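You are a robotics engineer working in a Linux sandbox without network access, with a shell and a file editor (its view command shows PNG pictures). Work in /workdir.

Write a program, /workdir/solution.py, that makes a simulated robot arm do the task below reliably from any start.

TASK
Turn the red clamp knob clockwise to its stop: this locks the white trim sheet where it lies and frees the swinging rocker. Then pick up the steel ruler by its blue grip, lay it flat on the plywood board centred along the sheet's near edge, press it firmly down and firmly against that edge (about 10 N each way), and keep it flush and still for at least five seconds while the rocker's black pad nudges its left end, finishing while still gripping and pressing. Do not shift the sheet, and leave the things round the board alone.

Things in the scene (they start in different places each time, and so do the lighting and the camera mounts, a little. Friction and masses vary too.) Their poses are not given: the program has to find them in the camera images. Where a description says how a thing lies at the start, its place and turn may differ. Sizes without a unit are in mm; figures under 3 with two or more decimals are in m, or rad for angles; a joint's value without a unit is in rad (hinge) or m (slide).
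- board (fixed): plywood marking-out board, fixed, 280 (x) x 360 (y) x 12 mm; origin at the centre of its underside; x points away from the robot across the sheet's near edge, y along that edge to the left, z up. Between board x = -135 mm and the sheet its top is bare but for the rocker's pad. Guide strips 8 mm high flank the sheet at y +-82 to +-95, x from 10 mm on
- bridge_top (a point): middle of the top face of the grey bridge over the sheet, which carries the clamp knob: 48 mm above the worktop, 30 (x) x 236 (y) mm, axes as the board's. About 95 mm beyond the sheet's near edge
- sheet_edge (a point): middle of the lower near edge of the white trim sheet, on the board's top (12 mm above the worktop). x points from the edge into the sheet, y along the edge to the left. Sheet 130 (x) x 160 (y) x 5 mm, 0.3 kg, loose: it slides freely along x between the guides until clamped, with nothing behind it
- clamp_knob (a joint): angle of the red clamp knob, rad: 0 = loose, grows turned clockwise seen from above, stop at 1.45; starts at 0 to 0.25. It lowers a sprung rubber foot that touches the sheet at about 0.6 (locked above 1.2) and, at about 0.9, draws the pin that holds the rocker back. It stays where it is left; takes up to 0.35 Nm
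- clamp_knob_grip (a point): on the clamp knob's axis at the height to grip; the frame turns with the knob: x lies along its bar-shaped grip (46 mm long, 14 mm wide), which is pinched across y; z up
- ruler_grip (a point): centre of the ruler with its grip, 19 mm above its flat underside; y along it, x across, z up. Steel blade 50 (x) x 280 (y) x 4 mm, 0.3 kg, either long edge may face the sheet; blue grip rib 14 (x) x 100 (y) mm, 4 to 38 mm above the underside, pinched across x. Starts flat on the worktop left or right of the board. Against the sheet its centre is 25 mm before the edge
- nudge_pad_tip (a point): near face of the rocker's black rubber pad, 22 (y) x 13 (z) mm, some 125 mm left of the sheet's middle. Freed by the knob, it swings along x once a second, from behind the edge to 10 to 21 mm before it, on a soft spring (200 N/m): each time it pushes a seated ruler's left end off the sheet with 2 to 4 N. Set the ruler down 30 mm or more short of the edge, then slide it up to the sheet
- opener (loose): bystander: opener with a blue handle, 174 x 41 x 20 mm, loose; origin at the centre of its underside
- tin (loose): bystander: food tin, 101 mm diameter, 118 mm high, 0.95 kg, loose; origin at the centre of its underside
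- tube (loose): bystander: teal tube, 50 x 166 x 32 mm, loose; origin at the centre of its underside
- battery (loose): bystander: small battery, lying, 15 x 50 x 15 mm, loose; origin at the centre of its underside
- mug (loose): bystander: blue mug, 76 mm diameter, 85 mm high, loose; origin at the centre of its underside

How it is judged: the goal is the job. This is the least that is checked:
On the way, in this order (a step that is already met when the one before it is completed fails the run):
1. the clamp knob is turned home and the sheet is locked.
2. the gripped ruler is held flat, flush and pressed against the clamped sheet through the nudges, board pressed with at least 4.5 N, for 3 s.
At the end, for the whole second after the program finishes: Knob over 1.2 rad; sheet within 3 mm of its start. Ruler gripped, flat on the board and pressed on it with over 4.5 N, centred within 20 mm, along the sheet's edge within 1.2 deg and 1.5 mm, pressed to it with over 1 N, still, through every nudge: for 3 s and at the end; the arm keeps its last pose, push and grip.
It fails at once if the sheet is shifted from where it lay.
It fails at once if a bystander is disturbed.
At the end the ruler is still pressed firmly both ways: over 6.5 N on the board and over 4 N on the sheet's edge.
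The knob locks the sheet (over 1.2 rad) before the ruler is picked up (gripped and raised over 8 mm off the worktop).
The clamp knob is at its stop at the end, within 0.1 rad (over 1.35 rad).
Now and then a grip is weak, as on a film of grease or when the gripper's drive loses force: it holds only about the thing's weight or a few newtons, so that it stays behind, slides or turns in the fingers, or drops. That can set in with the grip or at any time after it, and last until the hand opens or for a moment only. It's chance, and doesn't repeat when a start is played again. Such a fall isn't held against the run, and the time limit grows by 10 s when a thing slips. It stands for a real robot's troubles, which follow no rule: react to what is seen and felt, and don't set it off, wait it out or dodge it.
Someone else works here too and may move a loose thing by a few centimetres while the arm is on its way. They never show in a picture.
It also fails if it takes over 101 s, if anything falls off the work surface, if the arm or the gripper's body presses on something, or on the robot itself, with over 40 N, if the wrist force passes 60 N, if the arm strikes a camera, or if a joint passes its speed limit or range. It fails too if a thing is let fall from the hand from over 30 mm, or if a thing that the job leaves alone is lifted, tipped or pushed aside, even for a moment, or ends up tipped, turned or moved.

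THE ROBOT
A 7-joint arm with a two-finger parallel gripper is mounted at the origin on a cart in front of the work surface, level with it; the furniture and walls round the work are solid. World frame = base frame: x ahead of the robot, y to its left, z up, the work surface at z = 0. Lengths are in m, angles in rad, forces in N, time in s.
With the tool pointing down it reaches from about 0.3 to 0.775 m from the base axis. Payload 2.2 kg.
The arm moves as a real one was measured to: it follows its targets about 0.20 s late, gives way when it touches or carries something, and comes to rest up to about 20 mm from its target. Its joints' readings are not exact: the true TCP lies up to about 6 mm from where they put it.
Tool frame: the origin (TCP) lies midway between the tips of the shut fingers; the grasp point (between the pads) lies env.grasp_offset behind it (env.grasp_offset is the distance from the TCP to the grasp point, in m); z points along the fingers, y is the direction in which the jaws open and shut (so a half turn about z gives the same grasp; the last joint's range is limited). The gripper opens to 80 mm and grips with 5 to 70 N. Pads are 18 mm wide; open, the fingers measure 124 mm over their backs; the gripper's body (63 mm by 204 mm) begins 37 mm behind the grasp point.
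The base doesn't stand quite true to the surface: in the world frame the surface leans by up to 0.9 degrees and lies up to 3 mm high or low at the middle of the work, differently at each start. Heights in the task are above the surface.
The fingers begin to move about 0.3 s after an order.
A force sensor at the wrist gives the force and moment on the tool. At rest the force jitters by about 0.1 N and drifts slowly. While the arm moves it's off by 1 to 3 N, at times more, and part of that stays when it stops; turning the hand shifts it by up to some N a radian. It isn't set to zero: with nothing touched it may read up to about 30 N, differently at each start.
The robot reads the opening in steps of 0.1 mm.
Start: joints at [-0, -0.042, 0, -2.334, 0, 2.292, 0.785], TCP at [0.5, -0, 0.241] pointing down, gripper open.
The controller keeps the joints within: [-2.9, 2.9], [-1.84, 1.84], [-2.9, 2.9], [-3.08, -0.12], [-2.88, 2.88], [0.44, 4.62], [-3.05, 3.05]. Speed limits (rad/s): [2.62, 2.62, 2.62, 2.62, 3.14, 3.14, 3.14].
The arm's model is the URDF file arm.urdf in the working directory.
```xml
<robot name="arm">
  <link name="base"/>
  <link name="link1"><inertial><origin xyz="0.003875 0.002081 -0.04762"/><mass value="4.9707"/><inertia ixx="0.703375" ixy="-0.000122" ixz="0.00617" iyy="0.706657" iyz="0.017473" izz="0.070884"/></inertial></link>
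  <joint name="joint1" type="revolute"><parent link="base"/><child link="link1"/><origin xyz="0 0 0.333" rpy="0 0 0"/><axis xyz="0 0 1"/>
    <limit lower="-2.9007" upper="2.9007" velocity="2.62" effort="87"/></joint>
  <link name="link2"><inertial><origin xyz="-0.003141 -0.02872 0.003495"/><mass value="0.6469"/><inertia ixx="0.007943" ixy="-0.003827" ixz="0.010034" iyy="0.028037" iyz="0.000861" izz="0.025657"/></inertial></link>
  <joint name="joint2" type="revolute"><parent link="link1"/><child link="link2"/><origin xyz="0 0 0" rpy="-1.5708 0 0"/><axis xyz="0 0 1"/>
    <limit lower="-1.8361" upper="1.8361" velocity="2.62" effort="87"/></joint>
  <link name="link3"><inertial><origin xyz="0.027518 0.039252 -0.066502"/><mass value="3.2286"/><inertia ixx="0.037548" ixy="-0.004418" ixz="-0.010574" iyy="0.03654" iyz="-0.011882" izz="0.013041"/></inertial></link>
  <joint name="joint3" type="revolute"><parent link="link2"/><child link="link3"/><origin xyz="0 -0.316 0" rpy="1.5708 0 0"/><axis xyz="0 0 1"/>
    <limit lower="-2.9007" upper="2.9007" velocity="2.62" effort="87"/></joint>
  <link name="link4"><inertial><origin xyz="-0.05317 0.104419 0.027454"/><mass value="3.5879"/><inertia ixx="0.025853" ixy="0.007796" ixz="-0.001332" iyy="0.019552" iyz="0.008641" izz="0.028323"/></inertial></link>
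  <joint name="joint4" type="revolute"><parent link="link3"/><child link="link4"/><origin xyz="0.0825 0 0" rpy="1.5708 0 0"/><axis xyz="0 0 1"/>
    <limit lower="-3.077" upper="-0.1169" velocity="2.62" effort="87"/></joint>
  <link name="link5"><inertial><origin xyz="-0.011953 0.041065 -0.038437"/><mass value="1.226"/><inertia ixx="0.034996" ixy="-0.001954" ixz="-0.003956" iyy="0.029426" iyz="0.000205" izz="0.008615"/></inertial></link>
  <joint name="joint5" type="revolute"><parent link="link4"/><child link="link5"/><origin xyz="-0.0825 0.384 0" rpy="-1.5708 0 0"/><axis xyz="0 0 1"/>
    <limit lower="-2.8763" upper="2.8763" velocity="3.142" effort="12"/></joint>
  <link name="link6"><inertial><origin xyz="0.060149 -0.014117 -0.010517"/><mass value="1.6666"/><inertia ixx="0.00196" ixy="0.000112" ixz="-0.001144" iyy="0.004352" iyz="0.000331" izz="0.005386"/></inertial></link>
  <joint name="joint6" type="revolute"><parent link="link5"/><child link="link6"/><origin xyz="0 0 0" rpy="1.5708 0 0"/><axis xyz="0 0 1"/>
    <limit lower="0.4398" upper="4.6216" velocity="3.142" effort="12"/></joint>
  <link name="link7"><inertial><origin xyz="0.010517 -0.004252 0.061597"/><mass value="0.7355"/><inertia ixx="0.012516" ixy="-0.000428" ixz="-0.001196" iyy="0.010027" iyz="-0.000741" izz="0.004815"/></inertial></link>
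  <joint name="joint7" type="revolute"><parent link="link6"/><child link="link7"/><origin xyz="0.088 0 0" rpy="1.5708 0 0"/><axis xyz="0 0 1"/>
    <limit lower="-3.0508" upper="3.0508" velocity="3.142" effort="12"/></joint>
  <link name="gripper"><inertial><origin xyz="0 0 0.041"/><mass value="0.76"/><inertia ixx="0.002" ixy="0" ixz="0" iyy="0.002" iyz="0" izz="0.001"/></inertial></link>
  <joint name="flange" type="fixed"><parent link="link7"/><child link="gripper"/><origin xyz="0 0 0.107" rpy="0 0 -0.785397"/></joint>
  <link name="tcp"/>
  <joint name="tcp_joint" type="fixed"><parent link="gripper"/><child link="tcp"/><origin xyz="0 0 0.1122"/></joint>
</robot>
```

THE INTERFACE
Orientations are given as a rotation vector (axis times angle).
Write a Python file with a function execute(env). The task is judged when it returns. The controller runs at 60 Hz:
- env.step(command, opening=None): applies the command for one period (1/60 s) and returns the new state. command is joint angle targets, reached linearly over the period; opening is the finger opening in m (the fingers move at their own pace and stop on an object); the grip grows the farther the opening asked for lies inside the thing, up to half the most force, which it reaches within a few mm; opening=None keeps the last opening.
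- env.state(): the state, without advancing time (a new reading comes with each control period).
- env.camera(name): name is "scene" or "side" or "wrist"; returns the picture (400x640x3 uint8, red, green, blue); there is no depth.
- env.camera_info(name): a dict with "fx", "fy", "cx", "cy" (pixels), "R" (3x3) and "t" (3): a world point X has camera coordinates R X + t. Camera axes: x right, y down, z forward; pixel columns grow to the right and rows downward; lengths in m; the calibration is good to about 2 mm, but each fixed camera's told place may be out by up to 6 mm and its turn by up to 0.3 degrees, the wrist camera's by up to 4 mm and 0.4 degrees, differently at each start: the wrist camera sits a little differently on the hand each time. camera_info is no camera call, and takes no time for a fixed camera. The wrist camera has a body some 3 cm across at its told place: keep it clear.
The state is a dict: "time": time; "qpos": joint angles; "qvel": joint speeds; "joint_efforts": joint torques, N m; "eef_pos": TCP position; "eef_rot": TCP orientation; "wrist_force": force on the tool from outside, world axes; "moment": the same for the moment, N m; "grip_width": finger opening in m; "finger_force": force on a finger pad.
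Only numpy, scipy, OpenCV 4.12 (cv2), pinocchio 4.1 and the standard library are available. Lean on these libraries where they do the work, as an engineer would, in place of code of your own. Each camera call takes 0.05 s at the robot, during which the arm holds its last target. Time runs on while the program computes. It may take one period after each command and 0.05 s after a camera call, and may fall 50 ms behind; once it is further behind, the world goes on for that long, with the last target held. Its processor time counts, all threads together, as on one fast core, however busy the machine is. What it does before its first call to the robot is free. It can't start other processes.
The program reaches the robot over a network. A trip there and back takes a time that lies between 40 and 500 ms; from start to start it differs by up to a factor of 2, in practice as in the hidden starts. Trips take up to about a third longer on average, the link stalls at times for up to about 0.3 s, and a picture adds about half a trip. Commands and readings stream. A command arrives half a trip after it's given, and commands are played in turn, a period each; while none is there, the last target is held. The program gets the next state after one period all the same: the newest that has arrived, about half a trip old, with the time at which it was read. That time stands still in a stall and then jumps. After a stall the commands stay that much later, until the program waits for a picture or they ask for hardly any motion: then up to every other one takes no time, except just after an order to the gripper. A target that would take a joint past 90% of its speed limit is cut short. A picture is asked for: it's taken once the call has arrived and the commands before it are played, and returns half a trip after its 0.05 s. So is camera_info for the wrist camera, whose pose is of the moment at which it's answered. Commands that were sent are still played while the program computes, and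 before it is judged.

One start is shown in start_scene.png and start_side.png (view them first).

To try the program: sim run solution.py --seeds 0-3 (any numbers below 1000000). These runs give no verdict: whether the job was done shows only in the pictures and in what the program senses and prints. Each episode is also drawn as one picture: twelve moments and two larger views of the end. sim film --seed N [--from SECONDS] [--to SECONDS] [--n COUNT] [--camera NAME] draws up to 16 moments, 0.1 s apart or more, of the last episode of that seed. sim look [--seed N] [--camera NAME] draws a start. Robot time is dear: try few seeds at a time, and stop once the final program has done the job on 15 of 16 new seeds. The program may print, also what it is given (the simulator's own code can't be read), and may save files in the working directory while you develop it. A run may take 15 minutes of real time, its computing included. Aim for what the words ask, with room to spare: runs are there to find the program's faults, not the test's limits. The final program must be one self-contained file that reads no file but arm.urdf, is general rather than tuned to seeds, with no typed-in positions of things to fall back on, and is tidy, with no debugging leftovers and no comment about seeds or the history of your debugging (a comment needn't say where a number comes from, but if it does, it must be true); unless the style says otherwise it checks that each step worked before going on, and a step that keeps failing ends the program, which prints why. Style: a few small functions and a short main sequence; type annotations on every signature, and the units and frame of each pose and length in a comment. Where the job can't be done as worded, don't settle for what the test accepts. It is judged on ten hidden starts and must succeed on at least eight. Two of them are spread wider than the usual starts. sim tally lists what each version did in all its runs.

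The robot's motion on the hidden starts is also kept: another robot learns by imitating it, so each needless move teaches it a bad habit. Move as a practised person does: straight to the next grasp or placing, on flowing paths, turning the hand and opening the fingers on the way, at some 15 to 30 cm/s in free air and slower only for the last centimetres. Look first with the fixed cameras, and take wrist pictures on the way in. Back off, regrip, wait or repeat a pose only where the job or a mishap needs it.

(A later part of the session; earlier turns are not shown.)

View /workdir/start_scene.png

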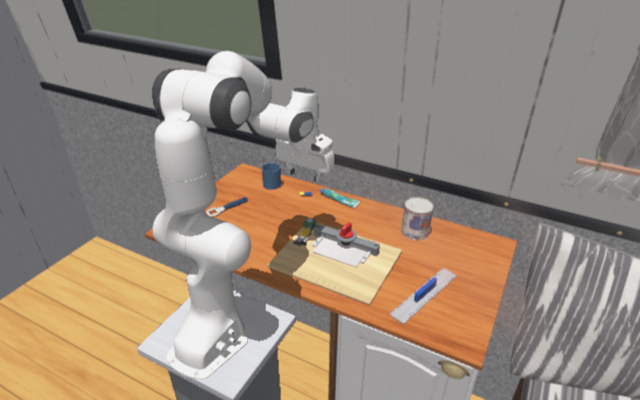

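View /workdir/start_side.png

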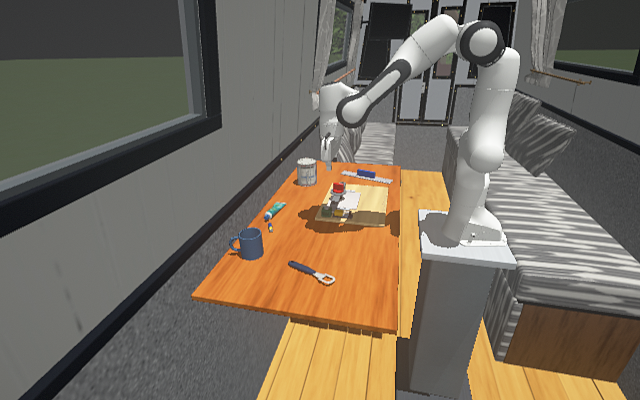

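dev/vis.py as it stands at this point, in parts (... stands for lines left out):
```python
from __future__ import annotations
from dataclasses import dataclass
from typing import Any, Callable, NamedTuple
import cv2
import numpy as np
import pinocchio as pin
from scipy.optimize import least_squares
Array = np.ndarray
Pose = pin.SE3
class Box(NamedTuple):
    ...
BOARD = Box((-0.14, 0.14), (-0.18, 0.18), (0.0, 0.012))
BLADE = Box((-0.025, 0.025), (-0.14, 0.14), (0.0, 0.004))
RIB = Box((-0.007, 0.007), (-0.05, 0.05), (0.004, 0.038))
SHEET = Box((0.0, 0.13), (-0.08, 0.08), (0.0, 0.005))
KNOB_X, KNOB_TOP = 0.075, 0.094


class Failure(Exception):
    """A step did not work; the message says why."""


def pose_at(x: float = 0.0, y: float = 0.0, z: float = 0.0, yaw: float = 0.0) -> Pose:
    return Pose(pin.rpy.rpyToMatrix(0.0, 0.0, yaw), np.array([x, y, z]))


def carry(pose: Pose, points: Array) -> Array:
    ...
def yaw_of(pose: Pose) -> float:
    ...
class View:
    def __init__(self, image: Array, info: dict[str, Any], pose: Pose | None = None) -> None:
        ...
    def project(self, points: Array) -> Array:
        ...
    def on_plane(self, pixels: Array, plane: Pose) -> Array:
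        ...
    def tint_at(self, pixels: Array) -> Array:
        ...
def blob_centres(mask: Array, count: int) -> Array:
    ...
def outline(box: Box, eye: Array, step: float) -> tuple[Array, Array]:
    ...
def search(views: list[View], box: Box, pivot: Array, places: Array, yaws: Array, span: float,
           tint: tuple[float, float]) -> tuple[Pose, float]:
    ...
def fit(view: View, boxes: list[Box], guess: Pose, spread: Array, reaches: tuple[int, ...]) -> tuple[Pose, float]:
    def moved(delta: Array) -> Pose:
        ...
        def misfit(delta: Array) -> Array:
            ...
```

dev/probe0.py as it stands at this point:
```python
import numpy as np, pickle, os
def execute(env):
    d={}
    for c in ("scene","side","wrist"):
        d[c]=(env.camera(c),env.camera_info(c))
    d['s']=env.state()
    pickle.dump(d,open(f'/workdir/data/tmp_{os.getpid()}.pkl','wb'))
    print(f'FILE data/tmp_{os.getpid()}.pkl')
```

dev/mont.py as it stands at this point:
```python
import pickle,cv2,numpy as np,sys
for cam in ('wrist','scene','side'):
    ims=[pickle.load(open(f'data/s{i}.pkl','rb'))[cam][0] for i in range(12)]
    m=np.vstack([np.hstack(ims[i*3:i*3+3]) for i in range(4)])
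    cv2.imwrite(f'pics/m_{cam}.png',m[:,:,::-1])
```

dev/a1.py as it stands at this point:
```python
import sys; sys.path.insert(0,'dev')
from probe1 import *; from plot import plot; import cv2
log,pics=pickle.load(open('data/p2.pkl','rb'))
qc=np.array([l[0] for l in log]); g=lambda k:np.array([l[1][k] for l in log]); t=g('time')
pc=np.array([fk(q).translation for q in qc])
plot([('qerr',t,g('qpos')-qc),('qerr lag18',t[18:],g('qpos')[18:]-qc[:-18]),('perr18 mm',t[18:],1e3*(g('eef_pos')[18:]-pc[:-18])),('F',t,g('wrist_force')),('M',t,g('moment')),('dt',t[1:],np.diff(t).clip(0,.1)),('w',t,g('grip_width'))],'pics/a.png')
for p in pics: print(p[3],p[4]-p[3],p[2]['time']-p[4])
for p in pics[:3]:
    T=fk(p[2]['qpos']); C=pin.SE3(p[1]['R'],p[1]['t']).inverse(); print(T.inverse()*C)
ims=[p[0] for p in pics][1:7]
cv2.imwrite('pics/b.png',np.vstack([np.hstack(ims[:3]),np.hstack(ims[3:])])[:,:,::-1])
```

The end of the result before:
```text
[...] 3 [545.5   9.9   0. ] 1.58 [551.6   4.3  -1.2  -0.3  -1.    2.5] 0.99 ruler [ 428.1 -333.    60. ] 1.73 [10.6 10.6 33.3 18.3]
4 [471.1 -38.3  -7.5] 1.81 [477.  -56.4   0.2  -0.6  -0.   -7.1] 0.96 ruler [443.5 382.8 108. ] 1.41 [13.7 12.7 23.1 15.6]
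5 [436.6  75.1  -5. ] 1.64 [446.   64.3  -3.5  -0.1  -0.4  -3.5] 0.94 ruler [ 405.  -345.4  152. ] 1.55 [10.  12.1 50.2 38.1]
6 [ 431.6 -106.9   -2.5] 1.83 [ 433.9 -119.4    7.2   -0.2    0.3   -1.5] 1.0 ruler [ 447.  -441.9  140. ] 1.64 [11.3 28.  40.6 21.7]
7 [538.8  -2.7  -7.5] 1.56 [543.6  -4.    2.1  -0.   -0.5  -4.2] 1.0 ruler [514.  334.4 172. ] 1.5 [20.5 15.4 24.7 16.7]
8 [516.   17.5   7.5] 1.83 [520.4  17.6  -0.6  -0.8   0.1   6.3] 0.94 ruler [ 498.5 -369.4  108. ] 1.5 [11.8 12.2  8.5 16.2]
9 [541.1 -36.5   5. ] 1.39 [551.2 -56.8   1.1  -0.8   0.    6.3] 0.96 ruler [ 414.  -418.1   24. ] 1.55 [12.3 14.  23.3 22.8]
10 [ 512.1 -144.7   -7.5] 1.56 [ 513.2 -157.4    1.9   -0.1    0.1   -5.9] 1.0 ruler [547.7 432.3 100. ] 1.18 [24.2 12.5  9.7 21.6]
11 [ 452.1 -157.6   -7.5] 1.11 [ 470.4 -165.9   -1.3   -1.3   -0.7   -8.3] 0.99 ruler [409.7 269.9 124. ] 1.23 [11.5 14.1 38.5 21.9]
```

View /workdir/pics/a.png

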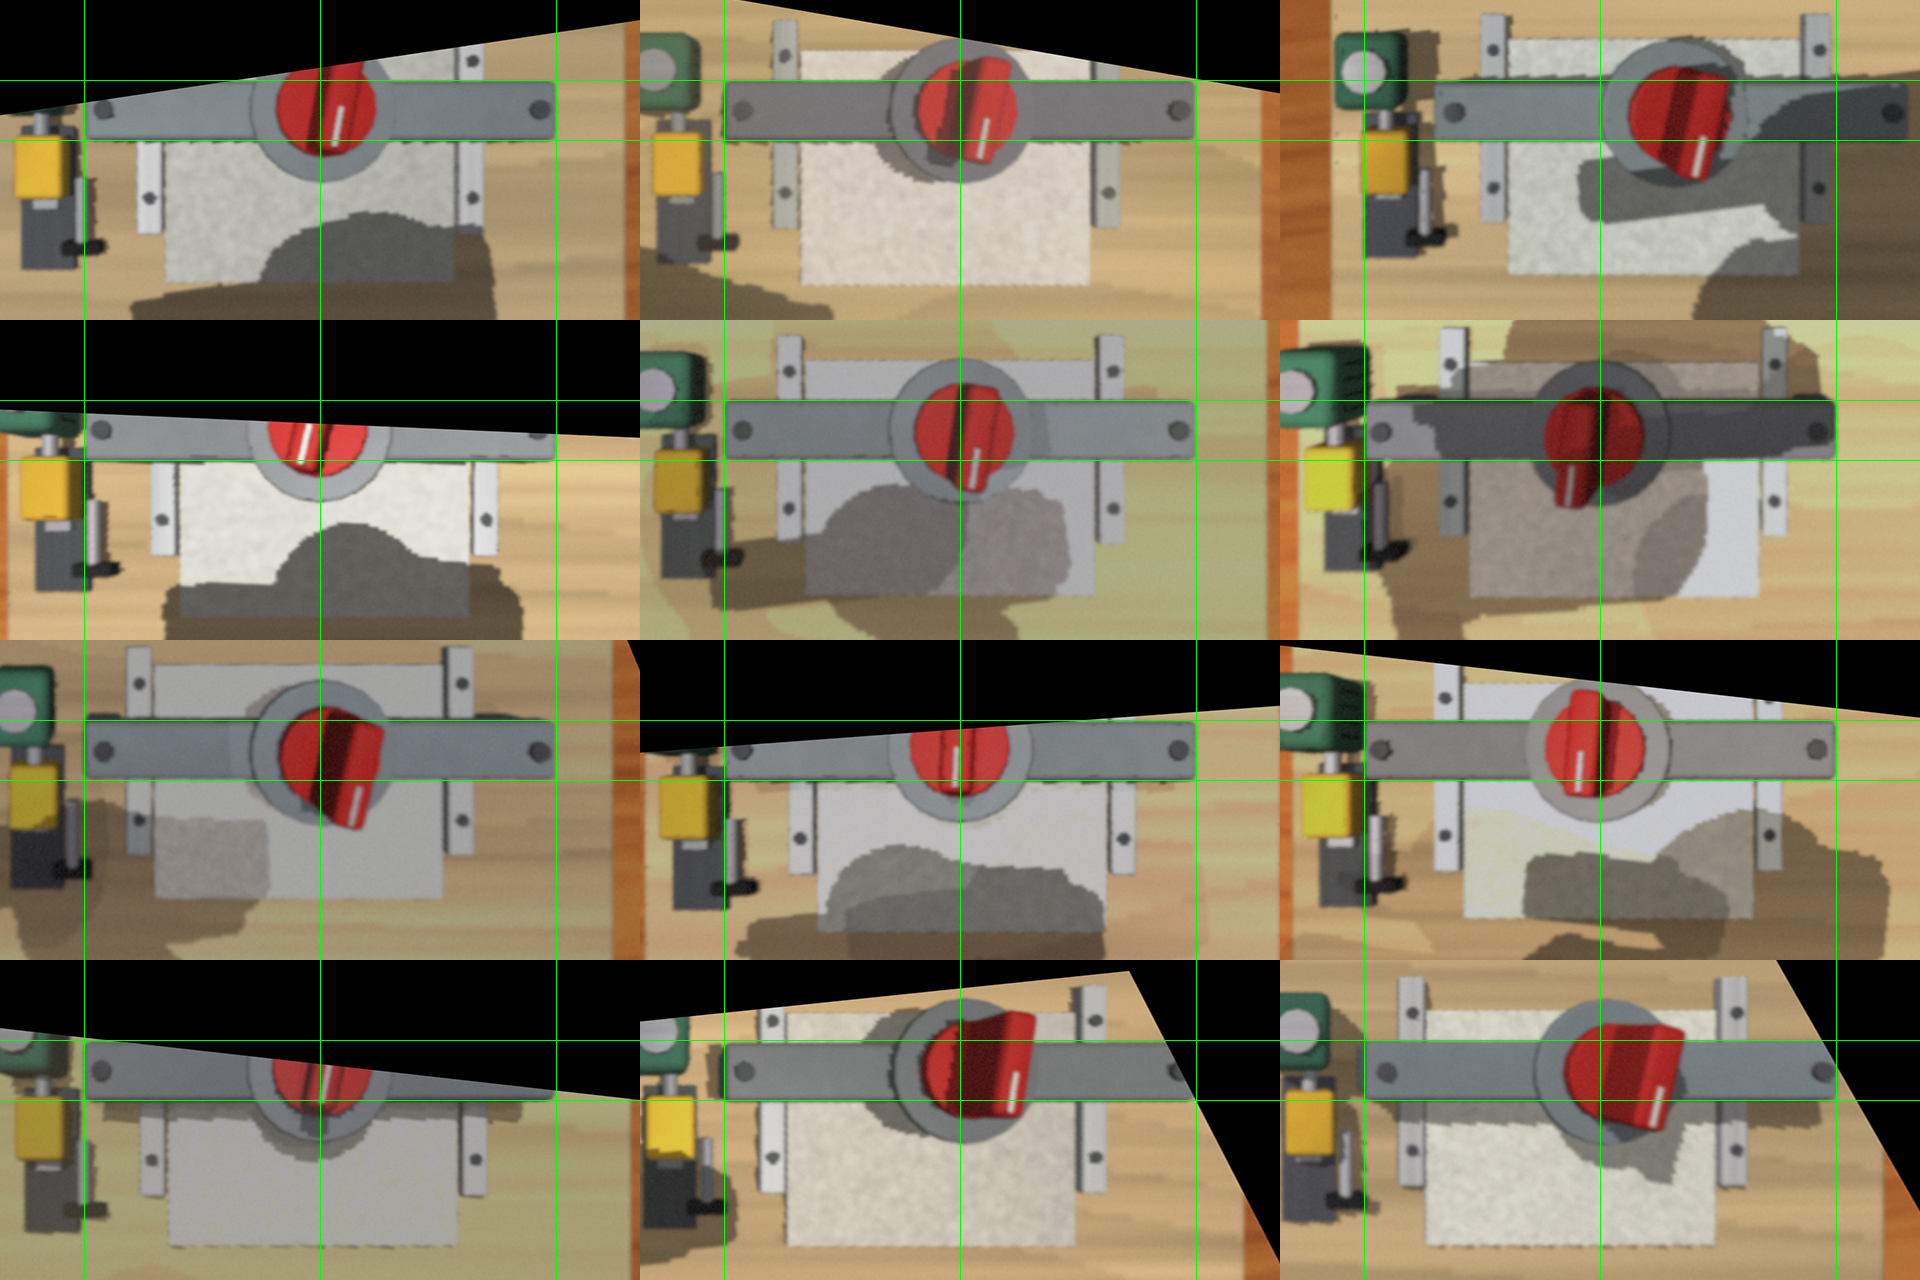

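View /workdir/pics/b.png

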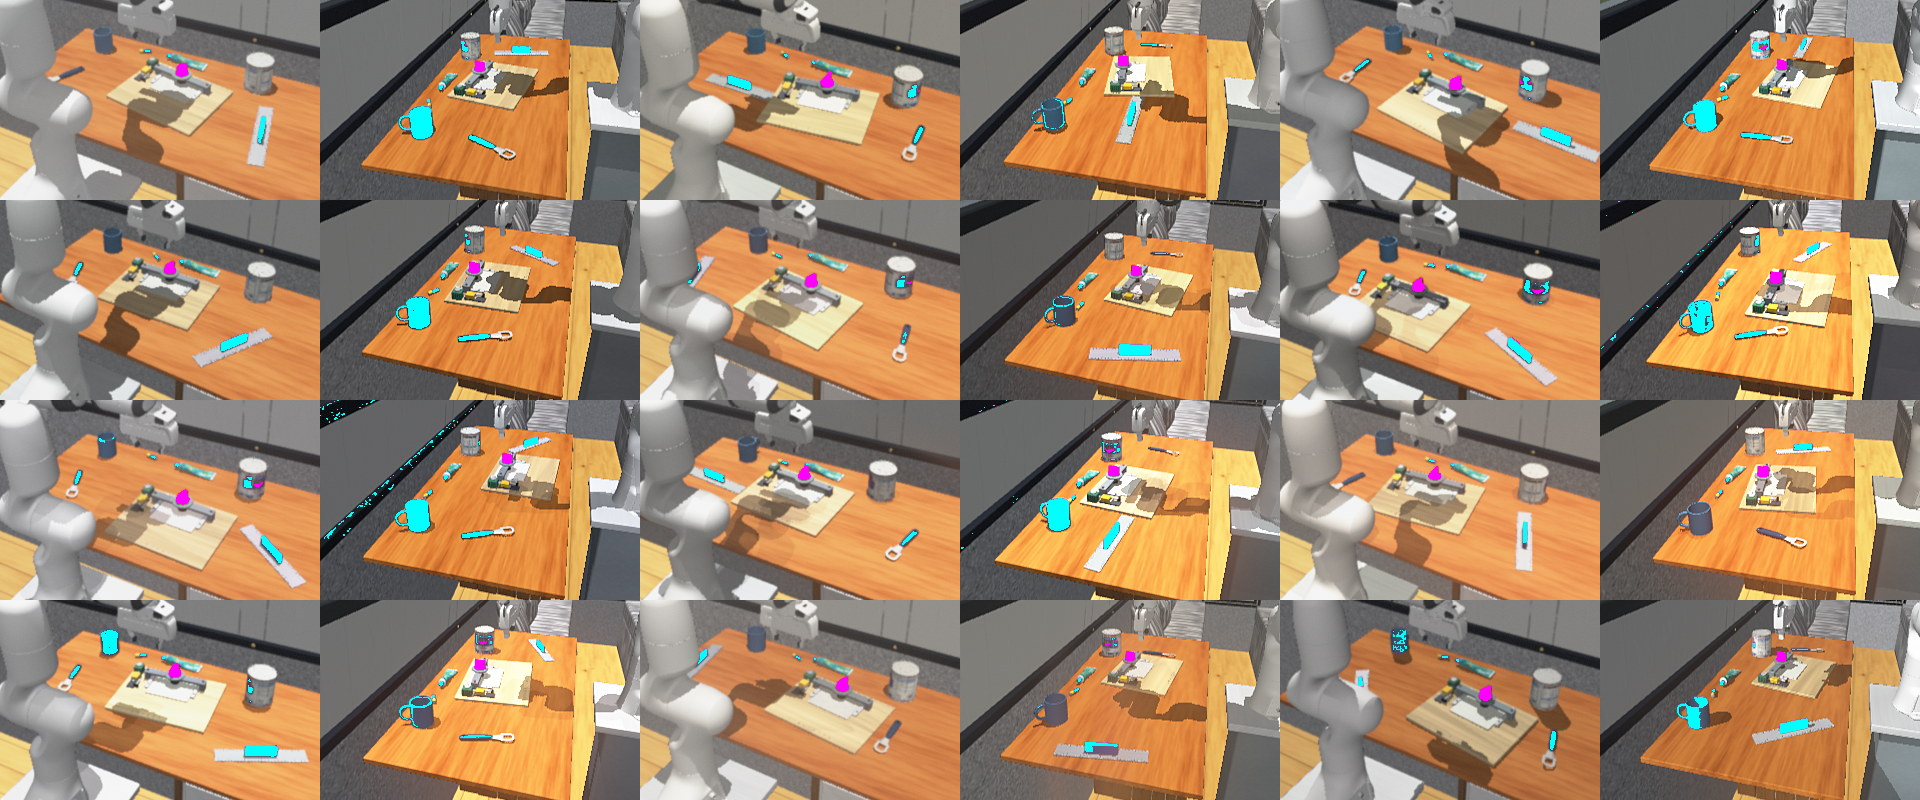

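```bash
cd /workdir; cat > solution.py <<'E'
"""Lock the trim sheet with the clamp knob, then hold the ruler flush against the sheet's edge.

Units are m, rad, N and s. A pose is in the world frame unless its comment names another.
A ruler pose has its origin at the centre of the blade's underside.
"""
from __future__ import annotations

from collections import deque
from typing import Any, Callable, NamedTuple

import cv2
import numpy as np
import pinocchio as pin
from scipy.interpolate import BPoly
from scipy.optimize import least_squares

Array = np.ndarray
Pose = pin.SE3


class Box(NamedTuple):
    """An upright box: its extents in its thing's frame, m."""
    x: tuple[float, float]
    y: tuple[float, float]
    z: tuple[float, float]


class Failure(Exception):
    """A step did not work; the message says why."""


# The things (m, rad)
BOARD = Box((-0.14, 0.14), (-0.18, 0.18), (0.0, 0.012))     # board frame
SHEET_FRONT = Box((0.0, 0.028), (-0.08, 0.08), (0.0, 0.005))  # sheet-edge frame: the part before the guides
BLADE = Box((-0.025, 0.025), (-0.14, 0.14), (0.0, 0.004))   # ruler frame
RIB = Box((-0.007, 0.007), (-0.05, 0.05), (0.004, 0.038))   # ruler frame
KNOB_X, KNOB_TOP, EDGE_X = 0.075, 0.094, -0.020             # board frame
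KNOB_STOP = 1.45                                            # clockwise from the board's x
BAR_WIDTH = 0.014                                           # of the knob's bar and the ruler's rib

# The job
KNOB_TCP_Z = 0.074      # m, board frame: fingertips when gripping the knob
RULER_TCP_Z = 0.014     # m, ruler frame: fingertips when gripping the rib
SET_DOWN_GAP = 0.038    # m short of the sheet's edge
OPEN = 0.055            # m between the fingers on the way in
PRESS = 10.0            # N on the board and on the sheet's edge
PUSH_LINE_Y = 0.025     # m, sheet-edge frame: pushing left of centre opposes the nudges
HOLD_TIME = 5.3         # s
TRIES = 4

# The arm, as identified from its joint efforts
DT = 1 / 60                                                   # s
JOINT_STIFFNESS = np.diag([40.0, 30, 50, 25, 35, 25, 10])     # N m/rad
FLANGE_STIFFNESS = np.diag([400.0, 400, 400, 15, 15, 15])     # N/m, N m/rad
JOINT_FRICTION = np.array([0.8, 1.1, 0.7, 0.9, 0.8, 0.7, 0.36])  # N m
UNCARRIED_WEIGHT = 3.7  # N at the hand that the controller does not hold up
DAMPING_LAG = 0.11      # s
LAST_JOINT_RANGE = 2.9  # rad either way, a little inside the limit
UP = np.array([0.0, 0.0, 1.0])


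# ---------------------------------------------------------------- geometry

def pose_at(x: float = 0.0, y: float = 0.0, z: float = 0.0, yaw: float = 0.0) -> Pose:
    """A level pose (m, rad) in whichever frame it is composed with."""
    return Pose(pin.rpy.rpyToMatrix(0.0, 0.0, yaw), np.array([x, y, z]))


def tool_at(z: float, yaw: float = 0.0) -> Pose:
    """The TCP pointing down, z (m) above the origin of the frame it is composed with."""
    return Pose(pin.rpy.rpyToMatrix(np.pi, 0.0, yaw), z * UP)


def transform(pose: Pose, points: Array) -> Array:
    """Points (..., 3; m) in the pose's own frame, taken to its parent frame."""
    return points @ pose.rotation.T + pose.translation


def yaw_of(pose: Pose) -> float:
    """The heading (rad) of the pose's x axis in its parent frame."""
    return float(np.arctan2(pose.rotation[1, 0], pose.rotation[0, 0]))


def wrap(angle: float, period: float = 2 * np.pi) -> float:
    """The angle (rad) brought to within half a period of zero."""
    return (angle + period / 2) % period - period / 2


def apart(a: Pose, b: Pose) -> tuple[float, float]:
    """The distance (m) and angle (rad) between two poses in one frame."""
    step = a.inverse() * b
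    return float(np.linalg.norm(step.translation)), float(np.linalg.norm(pin.log3(step.rotation)))


# ---------------------------------------------------------------- vision

class View:
    """One picture, reduced to colour cues that shadows hardly change."""

    def __init__(self, image: Array, info: dict[str, Any], pose: Pose) -> None:
        self.pose = pose  # of the camera
        self.focal = np.array([info["fx"], info["fy"]])   # px
        self.centre = np.array([info["cx"], info["cy"]])  # px
        r, g, b = cv2.split(cv2.GaussianBlur(image.astype(np.float32), (3, 3), 0.7) + 4.0)
        self.tint = (b - r) / (b + r)  # rises from worktop to plywood to grey to blue
        self.red = (r > 1.45 * np.maximum(g, b)) & (g < 1.25 * b + 6)
        self.blueness = b / (np.maximum(r, g) + 4.0)

    def project(self, points: Array) -> Array:
        """The pixels of world points (..., 3; m)."""
        local = transform(self.pose.inverse(), points)
        return local[..., :2] / np.maximum(local[..., 2:], 1e-3) * self.focal + self.centre

    def on_plane(self, pixels: Array, plane: Pose) -> Array:
        """Where the pixels' rays meet the plane's z = 0 (m, in the plane's frame)."""
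        camera = plane.inverse() * self.pose
        rays = np.c_[(pixels - self.centre) / self.focal, np.ones(len(pixels))] @ camera.rotation.T
        return camera.translation - rays * camera.translation[2] / rays[:, 2:]

    def tint_at(self, pixels: Array) -> Array:
        """The tint at pixels (rows, columns, 2); NaN where nothing is seen."""
        return cv2.remap(self.tint, pixels.astype(np.float32), None, cv2.INTER_LINEAR, borderValue=np.nan)

    def blobs(self, mask: Array, height: float) -> Array:
        """The world x, y (m) of the mask's largest blobs within reach, taken to be at this height (m)."""
        _, _, stats, centres = cv2.connectedComponentsWithStats(mask.astype(np.uint8))
        areas = stats[1:, cv2.CC_STAT_AREA]
        places = self.on_plane(centres[1:], pose_at(z=height))
        usable = (areas >= 10) & (places[:, 0] > 0.15) & (np.linalg.norm(places, axis=1) < 0.85)
        return places[usable][np.argsort(-areas[usable])[:4]]


def outline(box: Box, eye: Array, step: float) -> tuple[Array, Array]:
    """Points every step (m) on the box's outline seen from eye, and their outward normals (box's frame)."""
    points, normals = [], []
    for axis in (0, 1):
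        low, high = box[1 - axis]
        count = max(5, round((high - low) / step))
        for sign, face in zip((-1, 1), box[axis]):
            side = np.zeros((count, 3))
            side[:, axis] = face
            side[:, 1 - axis] = np.linspace(low, high, count + 2)[1:-1]
            side[:, 2] = box.z[0] if sign * (eye[axis] - face) > 0 else box.z[1]
            points.append(side)
            normals.append(np.tile(sign * np.eye(3)[axis], (count, 1)))
    return np.vstack(points), np.vstack(normals)


def search(views: list[View], box: Box, tints: tuple[float, float], margin: float,
           places: Array, pivot: Pose, yaws: Array) -> tuple[Pose, float]:
    """The rough level pose at which the box, of these tints, stands out best, and its score.

    The pivot (box's frame) is tried about each place (world, m) at each yaw (rad);
    the tint is compared margin (m) inside and outside the outline.
    """
    if len(places) == 0:
        return pose_at(), 0.0
    points, normals = outline(box, np.zeros(3), 0.035)
    probes = np.vstack([points - margin * normals, points + margin * normals])
    turned = np.array([transform(pose_at(yaw=yaw) * pivot.inverse(), probes) for yaw in yaws])
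    shifts = margin * np.array([(0, 0, 0), (1, 0, 0), (-1, 0, 0), (0, 1, 0), (0, -1, 0)])
    places = (places[:, None] + shifts).reshape(-1, 3)
    world = (places[:, None, None] + turned).reshape(-1, len(probes), 3)
    score = np.zeros(len(world))
    for view in views:
        inside, outside = np.hsplit(view.tint_at(view.project(world)), 2)
        score += np.mean((inside > tints[0]) & (inside < tints[1]) & (inside - outside > 0.1), axis=1)
    place, turn = divmod(int(np.argmax(score)), len(yaws))
    return pose_at(*places[place], yaws[turn]) * pivot.inverse(), float(score.max())


def find_edges(view: View, pose: Pose, boxes: list[Box], reach: int) -> tuple[Array, Array, Array]:
    """The boxes' visible outline points (m, their frame), the pixel of the sharpest outward drop
    in tint within reach (px) of each (NaN if there is none), and the outward image directions."""
    eye = pose.actInv(view.pose.translation)
    points, normals = map(np.vstack, zip(*[outline(box, eye, 0.008) for box in boxes]))
    pixels = view.project(transform(pose, points))
    along = view.project(transform(pose, points + 1e-3 * np.cross(UP, normals))) - pixels
    out = np.c_[-along[:, 1], along[:, 0]] / np.linalg.norm(along, axis=1, keepdims=True)
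    offsets = np.arange(-reach - 1.5, reach + 1.6, 0.5)  # px
    profile = view.tint_at(pixels[:, None] + offsets[:, None] * out[:, None])
    drop = np.nan_to_num(profile[:, :-6] - profile[:, 6:])
    peak = np.maximum(drop - 0.7 * drop.max(axis=1, keepdims=True), 1e-9)
    peak *= np.abs(np.arange(drop.shape[1]) - drop.argmax(axis=1)[:, None]) <= 4
    shift = np.where(drop.max(axis=1) > 0.08, peak @ offsets[3:-3] / peak.sum(axis=1), np.nan)
    visible = np.isfinite(profile[:, len(offsets) // 2])
    return points[visible], (pixels + shift[:, None] * out)[visible], out[visible]


def fit(view: View, boxes: list[Box], guess: Pose, spread: list[float], reach: int) -> tuple[Pose, float]:
    """The pose that lays the boxes' outlines on the picture's edges, and the share that then match.

    spread is the guess's uncertainty along (m) and about (rad) its own x, y, z; reach is in px.
    """
    def moved(delta: Array) -> Pose:
        return guess * Pose(pin.exp3(delta[3:] * spread[3:]), delta[:3] * spread[:3])

    def misfit(delta: Array) -> Array:
        return np.sum((view.project(transform(moved(delta), points)) - edges) * out, axis=1)

    def cost(delta: Array) -> Array:
        return np.r_[np.arctan(np.nan_to_num(misfit(delta)) / (0.4 * window)) * 2, delta]

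    delta = np.zeros(6)
    for window in (reach, reach // 3 + 2, 3):
        points, edges, out = find_edges(view, moved(delta), boxes, window)
        if len(points) < 12:
            return guess, 0.0
        delta = least_squares(cost, delta, method="lm", xtol=1e-3, ftol=1e-3, max_nfev=80).x
    return moved(delta), float(np.mean(np.abs(misfit(delta)) < 2.0))


def spot_board(views: list[View]) -> Pose:
    """The board's rough pose, from its red knob and its outline."""
    places = np.vstack([view.blobs(view.red, KNOB_TCP_Z) for view in views])
    board, score = search(views, BOARD, (-0.42, 0.05), 0.015, places, pose_at(x=KNOB_X),
                          np.radians(np.arange(-60, 61, 2.5)))
    if score < 0.3:
        raise Failure("the board is not in sight")
    return board


def spot_ruler(views: list[View]) -> Pose:
    """The ruler's rough pose, from its blue rib and the grey blade round it."""
    places = np.vstack([view.blobs(view.blueness > level, np.mean(RIB.z))
                        for view in views for level in (1.1, 1.4)])
    ruler, score = search(views, BLADE, (-0.2, 0.15), 0.01, places, pose_at(), np.radians(np.arange(0, 180, 4)))
    if score < 0.3:
        raise Failure("the ruler is not in sight")
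    return ruler


def measure_board(view: View) -> Pose:
    """The board's pose from a wrist picture taken above it."""
    board, match = fit(view, [BOARD], spot_board([view]), [0.02, 0.02, 0.006, 0.01, 0.01, 0.1], 30)
    if match < 0.65:
        raise Failure("the board's outline does not match the wrist picture")
    return board


def measure_edge(view: View, guess: Pose) -> Pose:
    """The pose of the sheet's near edge from a wrist picture."""
    edge, match = fit(view, [SHEET_FRONT], guess, [0.008, 0.004, 0.001, 1e-4, 1e-4, 0.02], 20)
    if match < 0.3:
        raise Failure("the sheet's edge is not in sight")
    return edge


def measure_knob(view: View, board: Pose) -> float:
    """The knob's angle (rad, clockwise), from the white stripe on top of its bar."""
    red = view.red.astype(np.uint8)
    holes = cv2.morphologyEx(red, cv2.MORPH_CLOSE, np.ones((11, 11), np.uint8)) > red
    top = board * pose_at(x=KNOB_X, z=KNOB_TOP)
    stripe = view.on_plane(np.argwhere(holes)[:, ::-1], top)[:, :2]  # m, about the knob's axis
    stripe = stripe[(np.linalg.norm(stripe, axis=1) < 0.021) & (stripe[:, 1] - stripe[:, 0] > 0)]
    if len(stripe) < 15:
        raise Failure("the knob's stripe is not in sight")
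    dx, dy = cv2.fitLine(1000 * stripe.astype(np.float32), cv2.DIST_L1, 0, 0.01, 0.01)[:2, 0]
    return wrap(-np.arctan2(dy, dx) - KNOB_STOP / 2, np.pi) + KNOB_STOP / 2


def measure_ruler(view: View, guess: Pose) -> Pose:
    """The ruler's pose from a wrist picture."""
    ruler, match = fit(view, [BLADE, RIB], guess, [0.01, 0.01, 0.006, 0.03, 0.006, 0.08], 24)
    if match < 0.5:
        raise Failure("the ruler's outline does not match the wrist picture")
    return ruler


# ---------------------------------------------------------------- the arm

class Arm:
    """Cartesian motion and pushing, with the soft arm's sag, friction and lag fed forward."""

    def __init__(self, env: Any) -> None:
        self.env = env
        self.model = pin.buildModelFromUrdf("arm.urdf")
        self.model.gravity = pin.Motion.Zero()
        self.data = self.model.createData()
        self.lens = env.camera_info("wrist")
        self.state = env.state()
        self.mount = self.tcp().inverse() * Pose(self.lens["R"], self.lens["t"]).inverse()  # camera, tool frame
        self.goal = self.tcp()                      # where the TCP is being led
        self.q = self.state["qpos"].copy()          # rad, the joints for goal
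        self.rate = np.zeros(7)                     # rad/s
        self.drag = np.zeros(7)                     # the share of each joint's friction to overcome, -1 to 1
        self.push = np.zeros(6)                     # N, N m to exert at the TCP, world axes
        self.opening: float | None = None           # m
        self.readings = deque([self.reading()], maxlen=10)
        self.zero = self.reading()

    def frame(self, name: str, q: Array) -> tuple[Pose, Array]:
        """A link's pose and its Jacobian (world axes) at joint angles q (rad)."""
        index = self.model.getFrameId(name)
        jacobian = pin.computeFrameJacobian(self.model, self.data, q, index, pin.LOCAL_WORLD_ALIGNED)
        return pin.updateFramePlacement(self.model, self.data, index).copy(), jacobian

    def tcp(self) -> Pose:
        """The TCP's pose as last read."""
        return Pose(pin.exp3(self.state["eef_rot"]), self.state["eef_pos"])

    def reading(self) -> Array:
        """The wrist sensor's last force and moment (N, N m; world axes)."""
        return np.r_[self.state["wrist_force"], self.state["moment"]]

    def tare(self) -> None:
        """Takes the present load as the sensor's zero."""
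        self.zero = np.mean(self.readings, axis=0)

    def exerted(self, at: Pose) -> Array:
        """The force and moment (N, N m) that the hand has added since the tare, in the frame at."""
        sensor = self.frame("link7", self.state["qpos"])[0].translation
        load = pin.Force(self.zero - np.mean(list(self.readings)[-4:], axis=0))
        return Pose(at.rotation, at.translation - sensor).actInv(load).vector

    def solve(self, goal: Pose) -> Array:
        """The joint angles (rad) for a TCP pose near the present goal, the elbow kept upright."""
        q = self.q.copy()
        for _ in range(2):
            pose, jacobian = self.frame("tcp", q)
            error = np.r_[goal.translation - pose.translation, pin.log3(goal.rotation @ pose.rotation.T)]
            jacobian[:, 2] = 0.0
            q += np.linalg.solve(jacobian.T @ jacobian + 1e-4 * np.eye(7), jacobian.T @ error)
        return np.clip(q, self.model.lowerPositionLimit + 0.03, self.model.upperPositionLimit - 0.03)

    def step(self, goal: Pose) -> None:
        """Leads the TCP to goal over one period."""
        q = self.solve(goal)
        rate = (q - self.q) / DT
        self.drag = np.clip(self.drag + np.clip((q - self.q) / 0.002, -0.25, 0.25), -1.0, 1.0)
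        flange = self.frame("gripper", q)[1]
        torque = (pin.rnea(self.model, self.data, q, rate, np.clip((rate - self.rate) / DT, -4.0, 4.0))
                  + JOINT_FRICTION * self.drag + flange[2] * UNCARRIED_WEIGHT + self.frame("tcp", q)[1].T @ self.push)
        stretch = np.linalg.solve(JOINT_STIFFNESS + flange.T @ FLANGE_STIFFNESS @ flange, torque)
        self.goal, self.q, self.rate = goal, q, rate
        self.state = self.env.step(q + DAMPING_LAG * rate + stretch, self.opening)
        self.readings.append(self.reading())

    def wait(self, seconds: float, until: Callable[[], bool] = lambda: False) -> bool:
        """Holds the goal for at most this long; tells whether until came true."""
        for _ in range(round(seconds / DT)):
            self.step(self.goal)
            if until():
                return True
        return False

    def move(self, goal: Pose, via: tuple[Array, ...] = (), speed: float = 0.28, turn_rate: float = 1.5,
             until: Callable[[], bool] = lambda: False) -> bool:
        """Flows to goal on a Bezier curve shaped by via (world, m), at speed (m/s) and turn_rate (rad/s).

        Stops early, and says so, when until comes true.
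        """
        start = self.goal
        curve = BPoly(np.array([start.translation, *via, goal.translation])[:, None], [0.0, 1.0])
        knots = np.linspace(0.0, 1.0, 200)
        length = np.r_[0.0, np.cumsum(np.linalg.norm(np.diff(curve(knots), axis=0), axis=1) + 1e-9)]
        turn = pin.log3(goal.rotation @ start.rotation.T)
        for done in progress(max(length[-1] / speed, np.linalg.norm(turn) / turn_rate)):
            position = curve(np.interp(done * length[-1], length, knots))
            self.step(Pose(pin.exp3(done * turn) @ start.rotation, position))
            if until():
                return True
        return False

    def give_way(self) -> None:
        """Stops pushing and takes the place where the hand now is as its goal."""
        self.push = np.zeros(6)
        self.rate = np.zeros(7)
        self.goal = self.tcp()
        for _ in range(3):
            self.q = self.solve(self.goal)
        self.wait(0.3)

    def bumped(self, limit: float = 15.0) -> bool:
        """Whether the hand meets more than limit (N)."""
        return bool(np.linalg.norm(self.exerted(self.goal)[:3]) > limit)

    def travel(self, goal: Pose, via: tuple[Array, ...] = (), speed: float = 0.28) -> None:
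        """A move that is to touch nothing."""
        if self.move(goal, via, speed, until=self.bumped):
            self.give_way()
            raise Failure("the hand met something on its way")

    def last_joint(self, goal: Pose) -> float:
        """The last joint's angle (rad) on reaching goal by the shorter turn."""
        swing = np.arctan2(goal.translation[1], goal.translation[0]) - self.q[0]
        return self.q[6] + swing - wrap(yaw_of(goal) - yaw_of(self.goal))

    def handier(self, grasp: Pose, then: float = 0.0) -> Pose:
        """The grasp or its half turn: the nearer one that lets the last joint go on by then (rad)."""
        def cost(pose: Pose) -> tuple[float, float]:
            joint = self.last_joint(pose)
            return max(abs(joint), abs(joint + then), LAST_JOINT_RANGE), apart(self.goal, pose)[1]
        return min(grasp, grasp * pose_at(yaw=np.pi), key=cost)

    def has_bar(self) -> bool:
        """Whether the fingers squeeze something of a bar's width."""
        return abs(self.state["grip_width"] - BAR_WIDTH) < 0.003 and self.state["finger_force"] > 12.0

    def grip(self) -> None:
        """Shuts the fingers on the knob's bar or the ruler's rib."""
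        self.opening = 0.0
        if not self.wait(1.6, self.has_bar):
            raise Failure("the fingers found no firm grip")
        self.wait(0.1)

    def release(self) -> None:
        """Opens the fingers and waits until they are clear."""
        self.opening = OPEN
        self.wait(1.2, lambda: self.state["grip_width"] > 1.5 * BAR_WIDTH)

    def look(self, name: str) -> View:
        """A picture from a fixed camera."""
        info = self.env.camera_info(name)
        return View(self.env.camera(name), info, Pose(info["R"], info["t"]).inverse())

    def look_close(self) -> View:
        """A wrist picture, taken as the arm comes to rest, with the fingers blanked out."""
        self.wait(0.8, lambda: np.abs(self.state["qvel"]).max() < 0.08)
        image = self.env.camera("wrist")
        self.state = self.env.state()
        view = View(image, self.lens, self.tcp() * self.mount)
        gap = self.state["grip_width"] / 2 - 0.008
        tips = view.project(transform(self.tcp(), np.array([[0.014, -gap, 0.0], [0.014, gap, 0.0]])))
        (left, row), (right, _) = tips.astype(int)
        view.tint[row:, :left] = view.tint[row:, right:] = np.nan
        return view


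def progress(cruise_time: float) -> Array:
    """The share of a move done after each period: cruise_time (s) at full speed, with eased ends."""
    ease = np.hanning(round(np.clip(cruise_time, 0.35, 0.55) / DT) + 2)[1:-1]
    speed = np.convolve(np.ones(max(round(cruise_time / DT), 12)), ease)
    return np.cumsum(speed) / speed.sum()


# ---------------------------------------------------------------- the clamp

def turn_knob(arm: Arm, board: Pose, angle: float) -> None:
    """Grips the knob, which stands at angle (rad), and turns it until the stop is felt."""
    axis = board * pose_at(x=KNOB_X)
    grasp = arm.handier(axis * tool_at(KNOB_TCP_Z, -angle), then=KNOB_STOP - angle)
    arm.travel(grasp, (grasp.translation + 0.06 * UP,), speed=0.18)
    arm.tare()
    arm.grip()
    width = arm.state["grip_width"]

    def turned() -> float:
        hand = wrap(-yaw_of(axis.inverse() * arm.tcp()) - KNOB_STOP / 2, np.pi) + KNOB_STOP / 2
        return hand - max(arm.state["grip_width"] - width, 0.0) / 0.018  # a lagging bar spreads the pads

    def at_stop() -> bool:
        return turned() > KNOB_STOP - 0.06 and arm.exerted(arm.tcp())[5] > 0.45

    arm.move(grasp * pose_at(yaw=KNOB_STOP - angle + 0.02), turn_rate=1.3)
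    if not (arm.wait(0.3, at_stop) or arm.move(arm.goal * pose_at(yaw=0.1), turn_rate=0.12, until=at_stop)):
        raise Failure(f"the knob stayed at {turned():.2f} rad with no stop felt")


def lock_sheet(arm: Arm, board: Pose) -> tuple[Pose, Pose]:
    """Turns the knob home, given the board's rough pose. Returns the board's and the sheet edge's poses."""
    for _ in range(TRIES):
        arm.opening = OPEN
        try:
            above = arm.handier(board * pose_at(x=KNOB_X) * tool_at(0.16, -0.12), then=KNOB_STOP)
            arm.travel(above, (np.r_[arm.goal.translation[:2], above.translation[2]],) * (arm.goal.translation[2] < 0.12))
            view = arm.look_close()
            board = measure_board(view)
            edge = measure_edge(view, board * pose_at(x=EDGE_X, z=BOARD.z[1]))
            turn_knob(arm, board, measure_knob(view, board))
            return board, edge
        except Failure as why:
            print(f"knob: {why}")
        finally:
            arm.release()
    raise Failure("the knob could not be turned home")


# ---------------------------------------------------------------- the ruler

GRASP = tool_at(RULER_TCP_Z, np.pi / 2)  # the TCP in the ruler's frame


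def ruler_in_hand(arm: Arm, view: View) -> Pose:
    """The gripped ruler's pose in the tool frame; fails if it has slid or turned in the fingers."""
    held = arm.tcp().inverse() * measure_ruler(view, arm.tcp() * GRASP.inverse())
    shift, turn = apart(held, GRASP.inverse())
    if shift > 0.016 or turn > 0.08:
        raise Failure("the ruler has slipped in the fingers")
    return held


def pick_ruler(arm: Arm, ruler: Pose, edge: Pose) -> None:
    """Goes to the ruler's rough pose, looks again and grips the rib."""
    swing = np.arctan2(edge.translation[1], edge.translation[0]) - np.arctan2(*ruler.translation[1::-1])
    hover = arm.handier(pose_at(z=0.075) * ruler * GRASP, then=swing - wrap(yaw_of(edge) - yaw_of(ruler), np.pi))
    here, there = arm.goal.translation, hover.translation
    rise = min(0.12, 0.03 + 0.5 * np.linalg.norm(there - here))  # m, to clear the knob
    arm.travel(hover, (here + rise * UP, there + 0.6 * rise * UP))
    view = arm.look_close()
    rough = spot_ruler([view])
    level = Pose(edge.rotation, rough.translation) * pose_at(yaw=yaw_of(rough) - yaw_of(edge))
    grasp = arm.handier(measure_ruler(view, level) * GRASP)
    arm.tare()
    arm.travel(grasp, (grasp.translation + 0.05 * UP,), speed=0.15)
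    arm.grip()


def carry_ruler(arm: Arm, edge: Pose) -> None:
    """Brings the gripped ruler to just above its set-down place, keeping to the near side of the table."""
    hover = arm.handier(edge * pose_at(x=-BLADE.x[1] - SET_DOWN_GAP, z=0.022) * GRASP)
    here, there = arm.goal.translation, hover.translation
    rise = min(0.075, 0.02 + 0.3 * np.linalg.norm(there - here))  # m
    near = np.array([min(here[0], there[0]), 0.75 * here[1] + 0.25 * there[1], here[2] + rise])
    if arm.move(hover, (here + rise * UP, here + rise * UP, near, there + 0.6 * rise * UP), speed=0.25, turn_rate=1.0,
                until=lambda: not arm.has_bar() or arm.bumped()):
        raise Failure("the ruler met something" if arm.has_bar() else "the grip on the ruler gave way")


def lower(arm: Arm, depth: float, speed: float) -> bool:
    """Lowers the hand by at most depth (m) at speed (m/s); tells whether it met a support."""
    return arm.move(pose_at(z=-depth) * arm.goal, speed=speed, until=lambda: arm.exerted(pose_at())[2] < -3.0)


class Press:
    """Presses the gripped ruler with a wanted force and moment.

    These are in N and N m, in the sheet edge's axes, about the centre of the ruler's underside.
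    """

    def __init__(self, arm: Arm, edge: Pose, held: Pose) -> None:
        self.arm, self.edge, self.held = arm, edge, held  # held: the ruler in the tool frame
        self.wanted = np.zeros(6)
        self.trim = np.zeros(6)

    def contact(self) -> Pose:
        """The frame in which the pressing is measured."""
        return Pose(self.edge.rotation, self.arm.tcp().act(self.held.translation))

    def error(self) -> Array:
        """What is wanted less what is felt."""
        return self.wanted - self.arm.exerted(self.contact())

    def regulate(self, axes: list[int]) -> bool:
        """One period's correction on these axes; tells whether the grip is lost."""
        error = self.error()
        slack = np.array([0.3, 0.3, 0.3, 0.1, 0.03, 0.05])
        gain = np.array([1.5, 1.5, 1.5, 1.5, 2.5, 1.5])  # 1/s
        self.trim[axes] += (gain * DT * (error - np.clip(error, -slack, slack)))[axes]
        lever = Pose(self.edge.rotation, self.contact().translation - self.arm.tcp().translation)
        self.arm.push = lever.act(pin.Force(self.wanted + self.trim)).vector
        return not self.arm.has_bar()


def seat_ruler(arm: Arm, edge: Pose) -> Press:
    """Sets the ruler down short of the sheet, slides it up to the edge and presses it both ways."""
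    view = arm.look_close()
    held, edge = ruler_in_hand(arm, view), measure_edge(view, edge)
    held.rotation = GRASP.inverse().rotation @ pin.rpy.rpyToMatrix(*pin.log3(GRASP.rotation @ held.rotation) * [1, 0, 1])
    short = arm.handier(edge * pose_at(x=-BLADE.x[1] - SET_DOWN_GAP) * GRASP) * GRASP.inverse() * held.inverse()
    arm.wait(0.15)
    arm.tare()
    if not arm.move(pose_at(z=-0.015) * short, (short.translation + 0.012 * UP,) * 2, speed=0.025,
                    until=lambda: arm.exerted(edge)[2] < -2.5):
        raise Failure("the ruler found no board under it")
    press = Press(arm, edge, held)
    press.wanted[2] = -PRESS / 2
    press.trim[2] = PRESS / 2
    seat = Pose(short.rotation, arm.goal.translation + edge.rotation[:, 0] * SET_DOWN_GAP)
    friction: list[float] = []

    def sliding() -> bool:
        friction.append(arm.exerted(edge)[0])
        return press.regulate([2, 3, 4])

    arm.move(seat, speed=0.05, until=sliding)
    start = press.wanted.copy()
    forward = PRESS + np.clip(np.median(friction), 0.0, 3.0)
    firm = np.array([forward, 0.0, -PRESS - 1.0, 0.0, 0.0, -forward * PUSH_LINE_Y])
    for done in progress(0.6):
        press.wanted = start + done * (firm - start)
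        arm.wait(DT, lambda: press.regulate([2, 3, 4]))
    return press


def hold_ruler(arm: Arm, press: Press) -> None:
    """Keeps the ruler pressed until it has lain flush and still for the whole hold time."""
    arm.wait(8.0, lambda: press.regulate([0, 2, 3, 4, 5]))
    view = arm.look_close()
    print(press.edge.inverse() * arm.tcp() * ruler_in_hand(arm, view))


def execute(env: Any) -> None:
    """Does the job, or prints why it had to stop."""
    try:
        arm = Arm(env)
        views = [arm.look("scene"), arm.look("side")]
        board, ruler = spot_board(views), spot_ruler(views)
        board, edge = lock_sheet(arm, board)
        pick_ruler(arm, ruler, edge)
        carry_ruler(arm, edge)
        hold_ruler(arm, seat_ruler(arm, edge))
    except Failure as why:
        print(f"stopped: {why}")
E
cat > dev/h.py <<'E'
# logging harness round solution.py
import numpy as np, pickle, os, sys, types, traceback
import pinocchio as pin
np.set_printoptions(precision=2,suppress=True,linewidth=170)
S=types.ModuleType('sol'); sys.modules['sol']=S; exec(compile(open('/workdir/solution.py').read(),'solution.py','exec'),S.__dict__)
def show(p): return np.r_[p.translation*1e3,np.degrees(pin.rpy.matrixToRpy(p.rotation))]
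L={'steps':[],'views':[],'ev':[],'press':[]}
class Env:
    def __init__(s,e): s.e=e; s.t=0
    def __getattr__(s,k): return getattr(s.e,k)
    def camera(s,n):
        s.im=s.e.camera(n); L['views'].append([n,s.t,s.im,None,s.e.camera_info(n) if n!='wrist' else None]); return s.im
def run(env,body=None):
    E=Env(env); A=[]
    st=S.Arm.step
    def step(a,g):
        st(a,g); E.t=a.state['time']; L['steps'].append((a.state,g.homogeneous,a.q.copy(),a.push.copy(),a.zero.copy(),a.drag.copy()))
        if not A: A.append(a)
    S.Arm.step=step
    lc=S.Arm.look_close
    def look_close(a):
        v=lc(a); L['views'][-1][3:]=[v.pose.homogeneous,a.lens]; L['views'][-1].append(a.state); return v
    S.Arm.look_close=look_close
    rg=S.Press.regulate
    def regulate(p,*a,**k):
        L['press'].append((E.t,p.wanted-p.error(),p.wanted.copy(),p.trim.copy(),show(p.edge.inverse()*p.arm.tcp()*p.held))); return rg(p,*a,**k)
    S.Press.regulate=regulate
    def trace(name):
        f=getattr(S,name)
        def g(*a,**k):
            t0=E.t
            try: r=f(*a,**k)
            except S.Failure as e: print(f'{t0:5.1f}-{E.t:5.1f} {name} FAIL {e}'); raise
            d=lambda x: show(x) if isinstance(x,pin.SE3) else round(x,3) if isinstance(x,float) else ''
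            if name not in QUIET: print(f'{t0:5.1f}-{E.t:5.1f} {name}',*([d(x) for x in r] if isinstance(r,tuple) else [d(r)]))
            return r
        setattr(S,name,g)
    for n in ('search','fit','measure_knob','turn_knob','pick_ruler','carry_ruler','ruler_in_hand','seat_ruler','hold_ruler'): trace(n)
    try: (body or S.execute)(E)
    except Exception: traceback.print_exc(file=sys.stdout)
    pickle.dump(L,open(f'/workdir/data/tmp_{os.getpid()}.pkl','wb'))
    print(f'FILE data/tmp_{os.getpid()}.pkl')
QUIET=()
def execute(env): run(env)
E
cat > dev/t2.py <<'E'
import sys,pickle,time; sys.path.insert(0,'.')
from solution import *
np.set_printoptions(precision=1,suppress=True,linewidth=160)
def show(p): return np.r_[p.translation*1e3,np.degrees(pin.rpy.matrixToRpy(p.rotation))]
V=lambda im,c:View(im,c,Pose(c['R'],c['t']).inverse())
for i in range(12):
    d=pickle.load(open(f'data/s{i}.pkl','rb')); t0=time.process_time()
    vs=[V(*d[c]) for c in ('scene','side')]; b=spot_board(vs); r=spot_ruler(vs); t1=time.process_time()
    w=V(*d['wrist']); w.tint[295:]=np.nan
    try:
        f=measure_board(w); e=measure_edge(w,f*pose_at(x=EDGE_X,z=.012)); a=measure_knob(w,f)
        print(i,show(b)[[0,1,5]],show(r)[[0,1,5]],show(f),show(f.inverse()*e)[[0,1,5]],round(a,2),np.diff([t0,t1,time.process_time()])*1e3)
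    except Failure as x: print(i,x)
log,pics=pickle.load(open('data/p2.pkl','rb'))
w=V(*pics[1][:2]); w.tint[295:]=np.nan; f=measure_board(w); print(show(f),show(f.inverse()*measure_edge(w,f*pose_at(x=EDGE_X,z=.012))),measure_knob(w,f))
print(f.actInv(np.array([528.741,-95.957,94.215])/1e3)*1e3,f.actInv(np.array([513.229,-90.828,94.216])/1e3)*1e3,f.actInv(np.array([535.52,-97.957,62.031])/1e3)*1e3)
E
OMP_NUM_THREADS=1 python dev/t2.py
```

```text
0 [528.2 -48.7  -7.5] [ 474.2 -413.8  100. ] [533.2 -63.    4.    0.2  -0.3  -8.5] [-17.1   0.2   0.1] 0.18 [336.3  48.1]
1 [512.3 -92.9  12.5] [491.  223.7   0. ] [ 519.  -104.4    1.8   -0.5    0.6    9.7] [-22.    0.5  -0. ] 0.19 [139.   31.4]
2 [447.4 -64.5  -7.5] [ 482.9 -466.5  176. ] [461.1 -88.6  -0.6  -0.3  -0.6  -7.2] [-19.4  -0.1  -0. ] 0.22 [155.5  32. ]
3 [537.   19.5   2.5] [ 429.3 -333.7   60. ] [551.4   4.3  -1.2  -0.3  -1.1   2.5] [-24.3  -0.   -0. ] 0.22 [48.4 36.3]
4 [464.4 -34.8  -7.5] [443.6 382.9 108. ] [477.  -56.2   0.2  -0.6  -0.   -7.1] [-19.1   0.4  -0. ] 0.16 [51.1 40.9]
5 [444.9  67.7  -5. ] [ 408.6 -346.   152. ] [446.   64.4  -3.5  -0.1  -0.5  -3.5] [-24.7  -0.2   0.2] 0.13 [43.  36.9]
6 [ 432.8 -106.4   -2.5] [ 443.1 -441.2  140. ] [ 433.9 -119.5    7.4   -0.1    0.3   -1.5] [-15.    0.6   0.1] 0.23 [52. 32.]
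7 [532.3  -5.1  -5. ] [521.4 341.6 172. ] [543.5  -3.9   2.1  -0.1  -0.5  -4.2] [-22.3  -0.   -0. ] 0.04 [51.1 35.3]
8 [518.3  16.7   7.5] [ 482.4 -379.1  108. ] [520.5  17.8  -0.4  -1.    0.1   6.4] [-16.4  -0.2  -0. ] 0.08 [42.6 33.3]
9 [542.8 -29.    5. ] [ 413.4 -419.5   24. ] [551.1 -56.6   1.   -0.9   0.    6.3] [-18.2   0.3   0. ] 0.19 [38.9 31.7]
10 [ 513.3 -137.    -7.5] [535.  426.5 100. ] [ 513.3 -157.5    2.    -0.     0.1   -5.9] [-20.7  -0.1   0.1] 0.16 [46.1 35.9]
11 [ 461.7 -158.8  -12.5] [410.1 269.5 128. ] [ 470.4 -165.9   -1.2   -1.3   -0.8   -8.3] [-24.3  -0.8   0.1] 0.23 [44.1 42.5]
[458.6 -86.8  -2.   -0.   -0.5  -7.1] [-19.4   0.2  13.1  -0.   -0.   -0.1] 0.21712685
[71.5 -0.5 95.6] [55.4  2.7 95.8] [78.2 -1.7 63.4]
```

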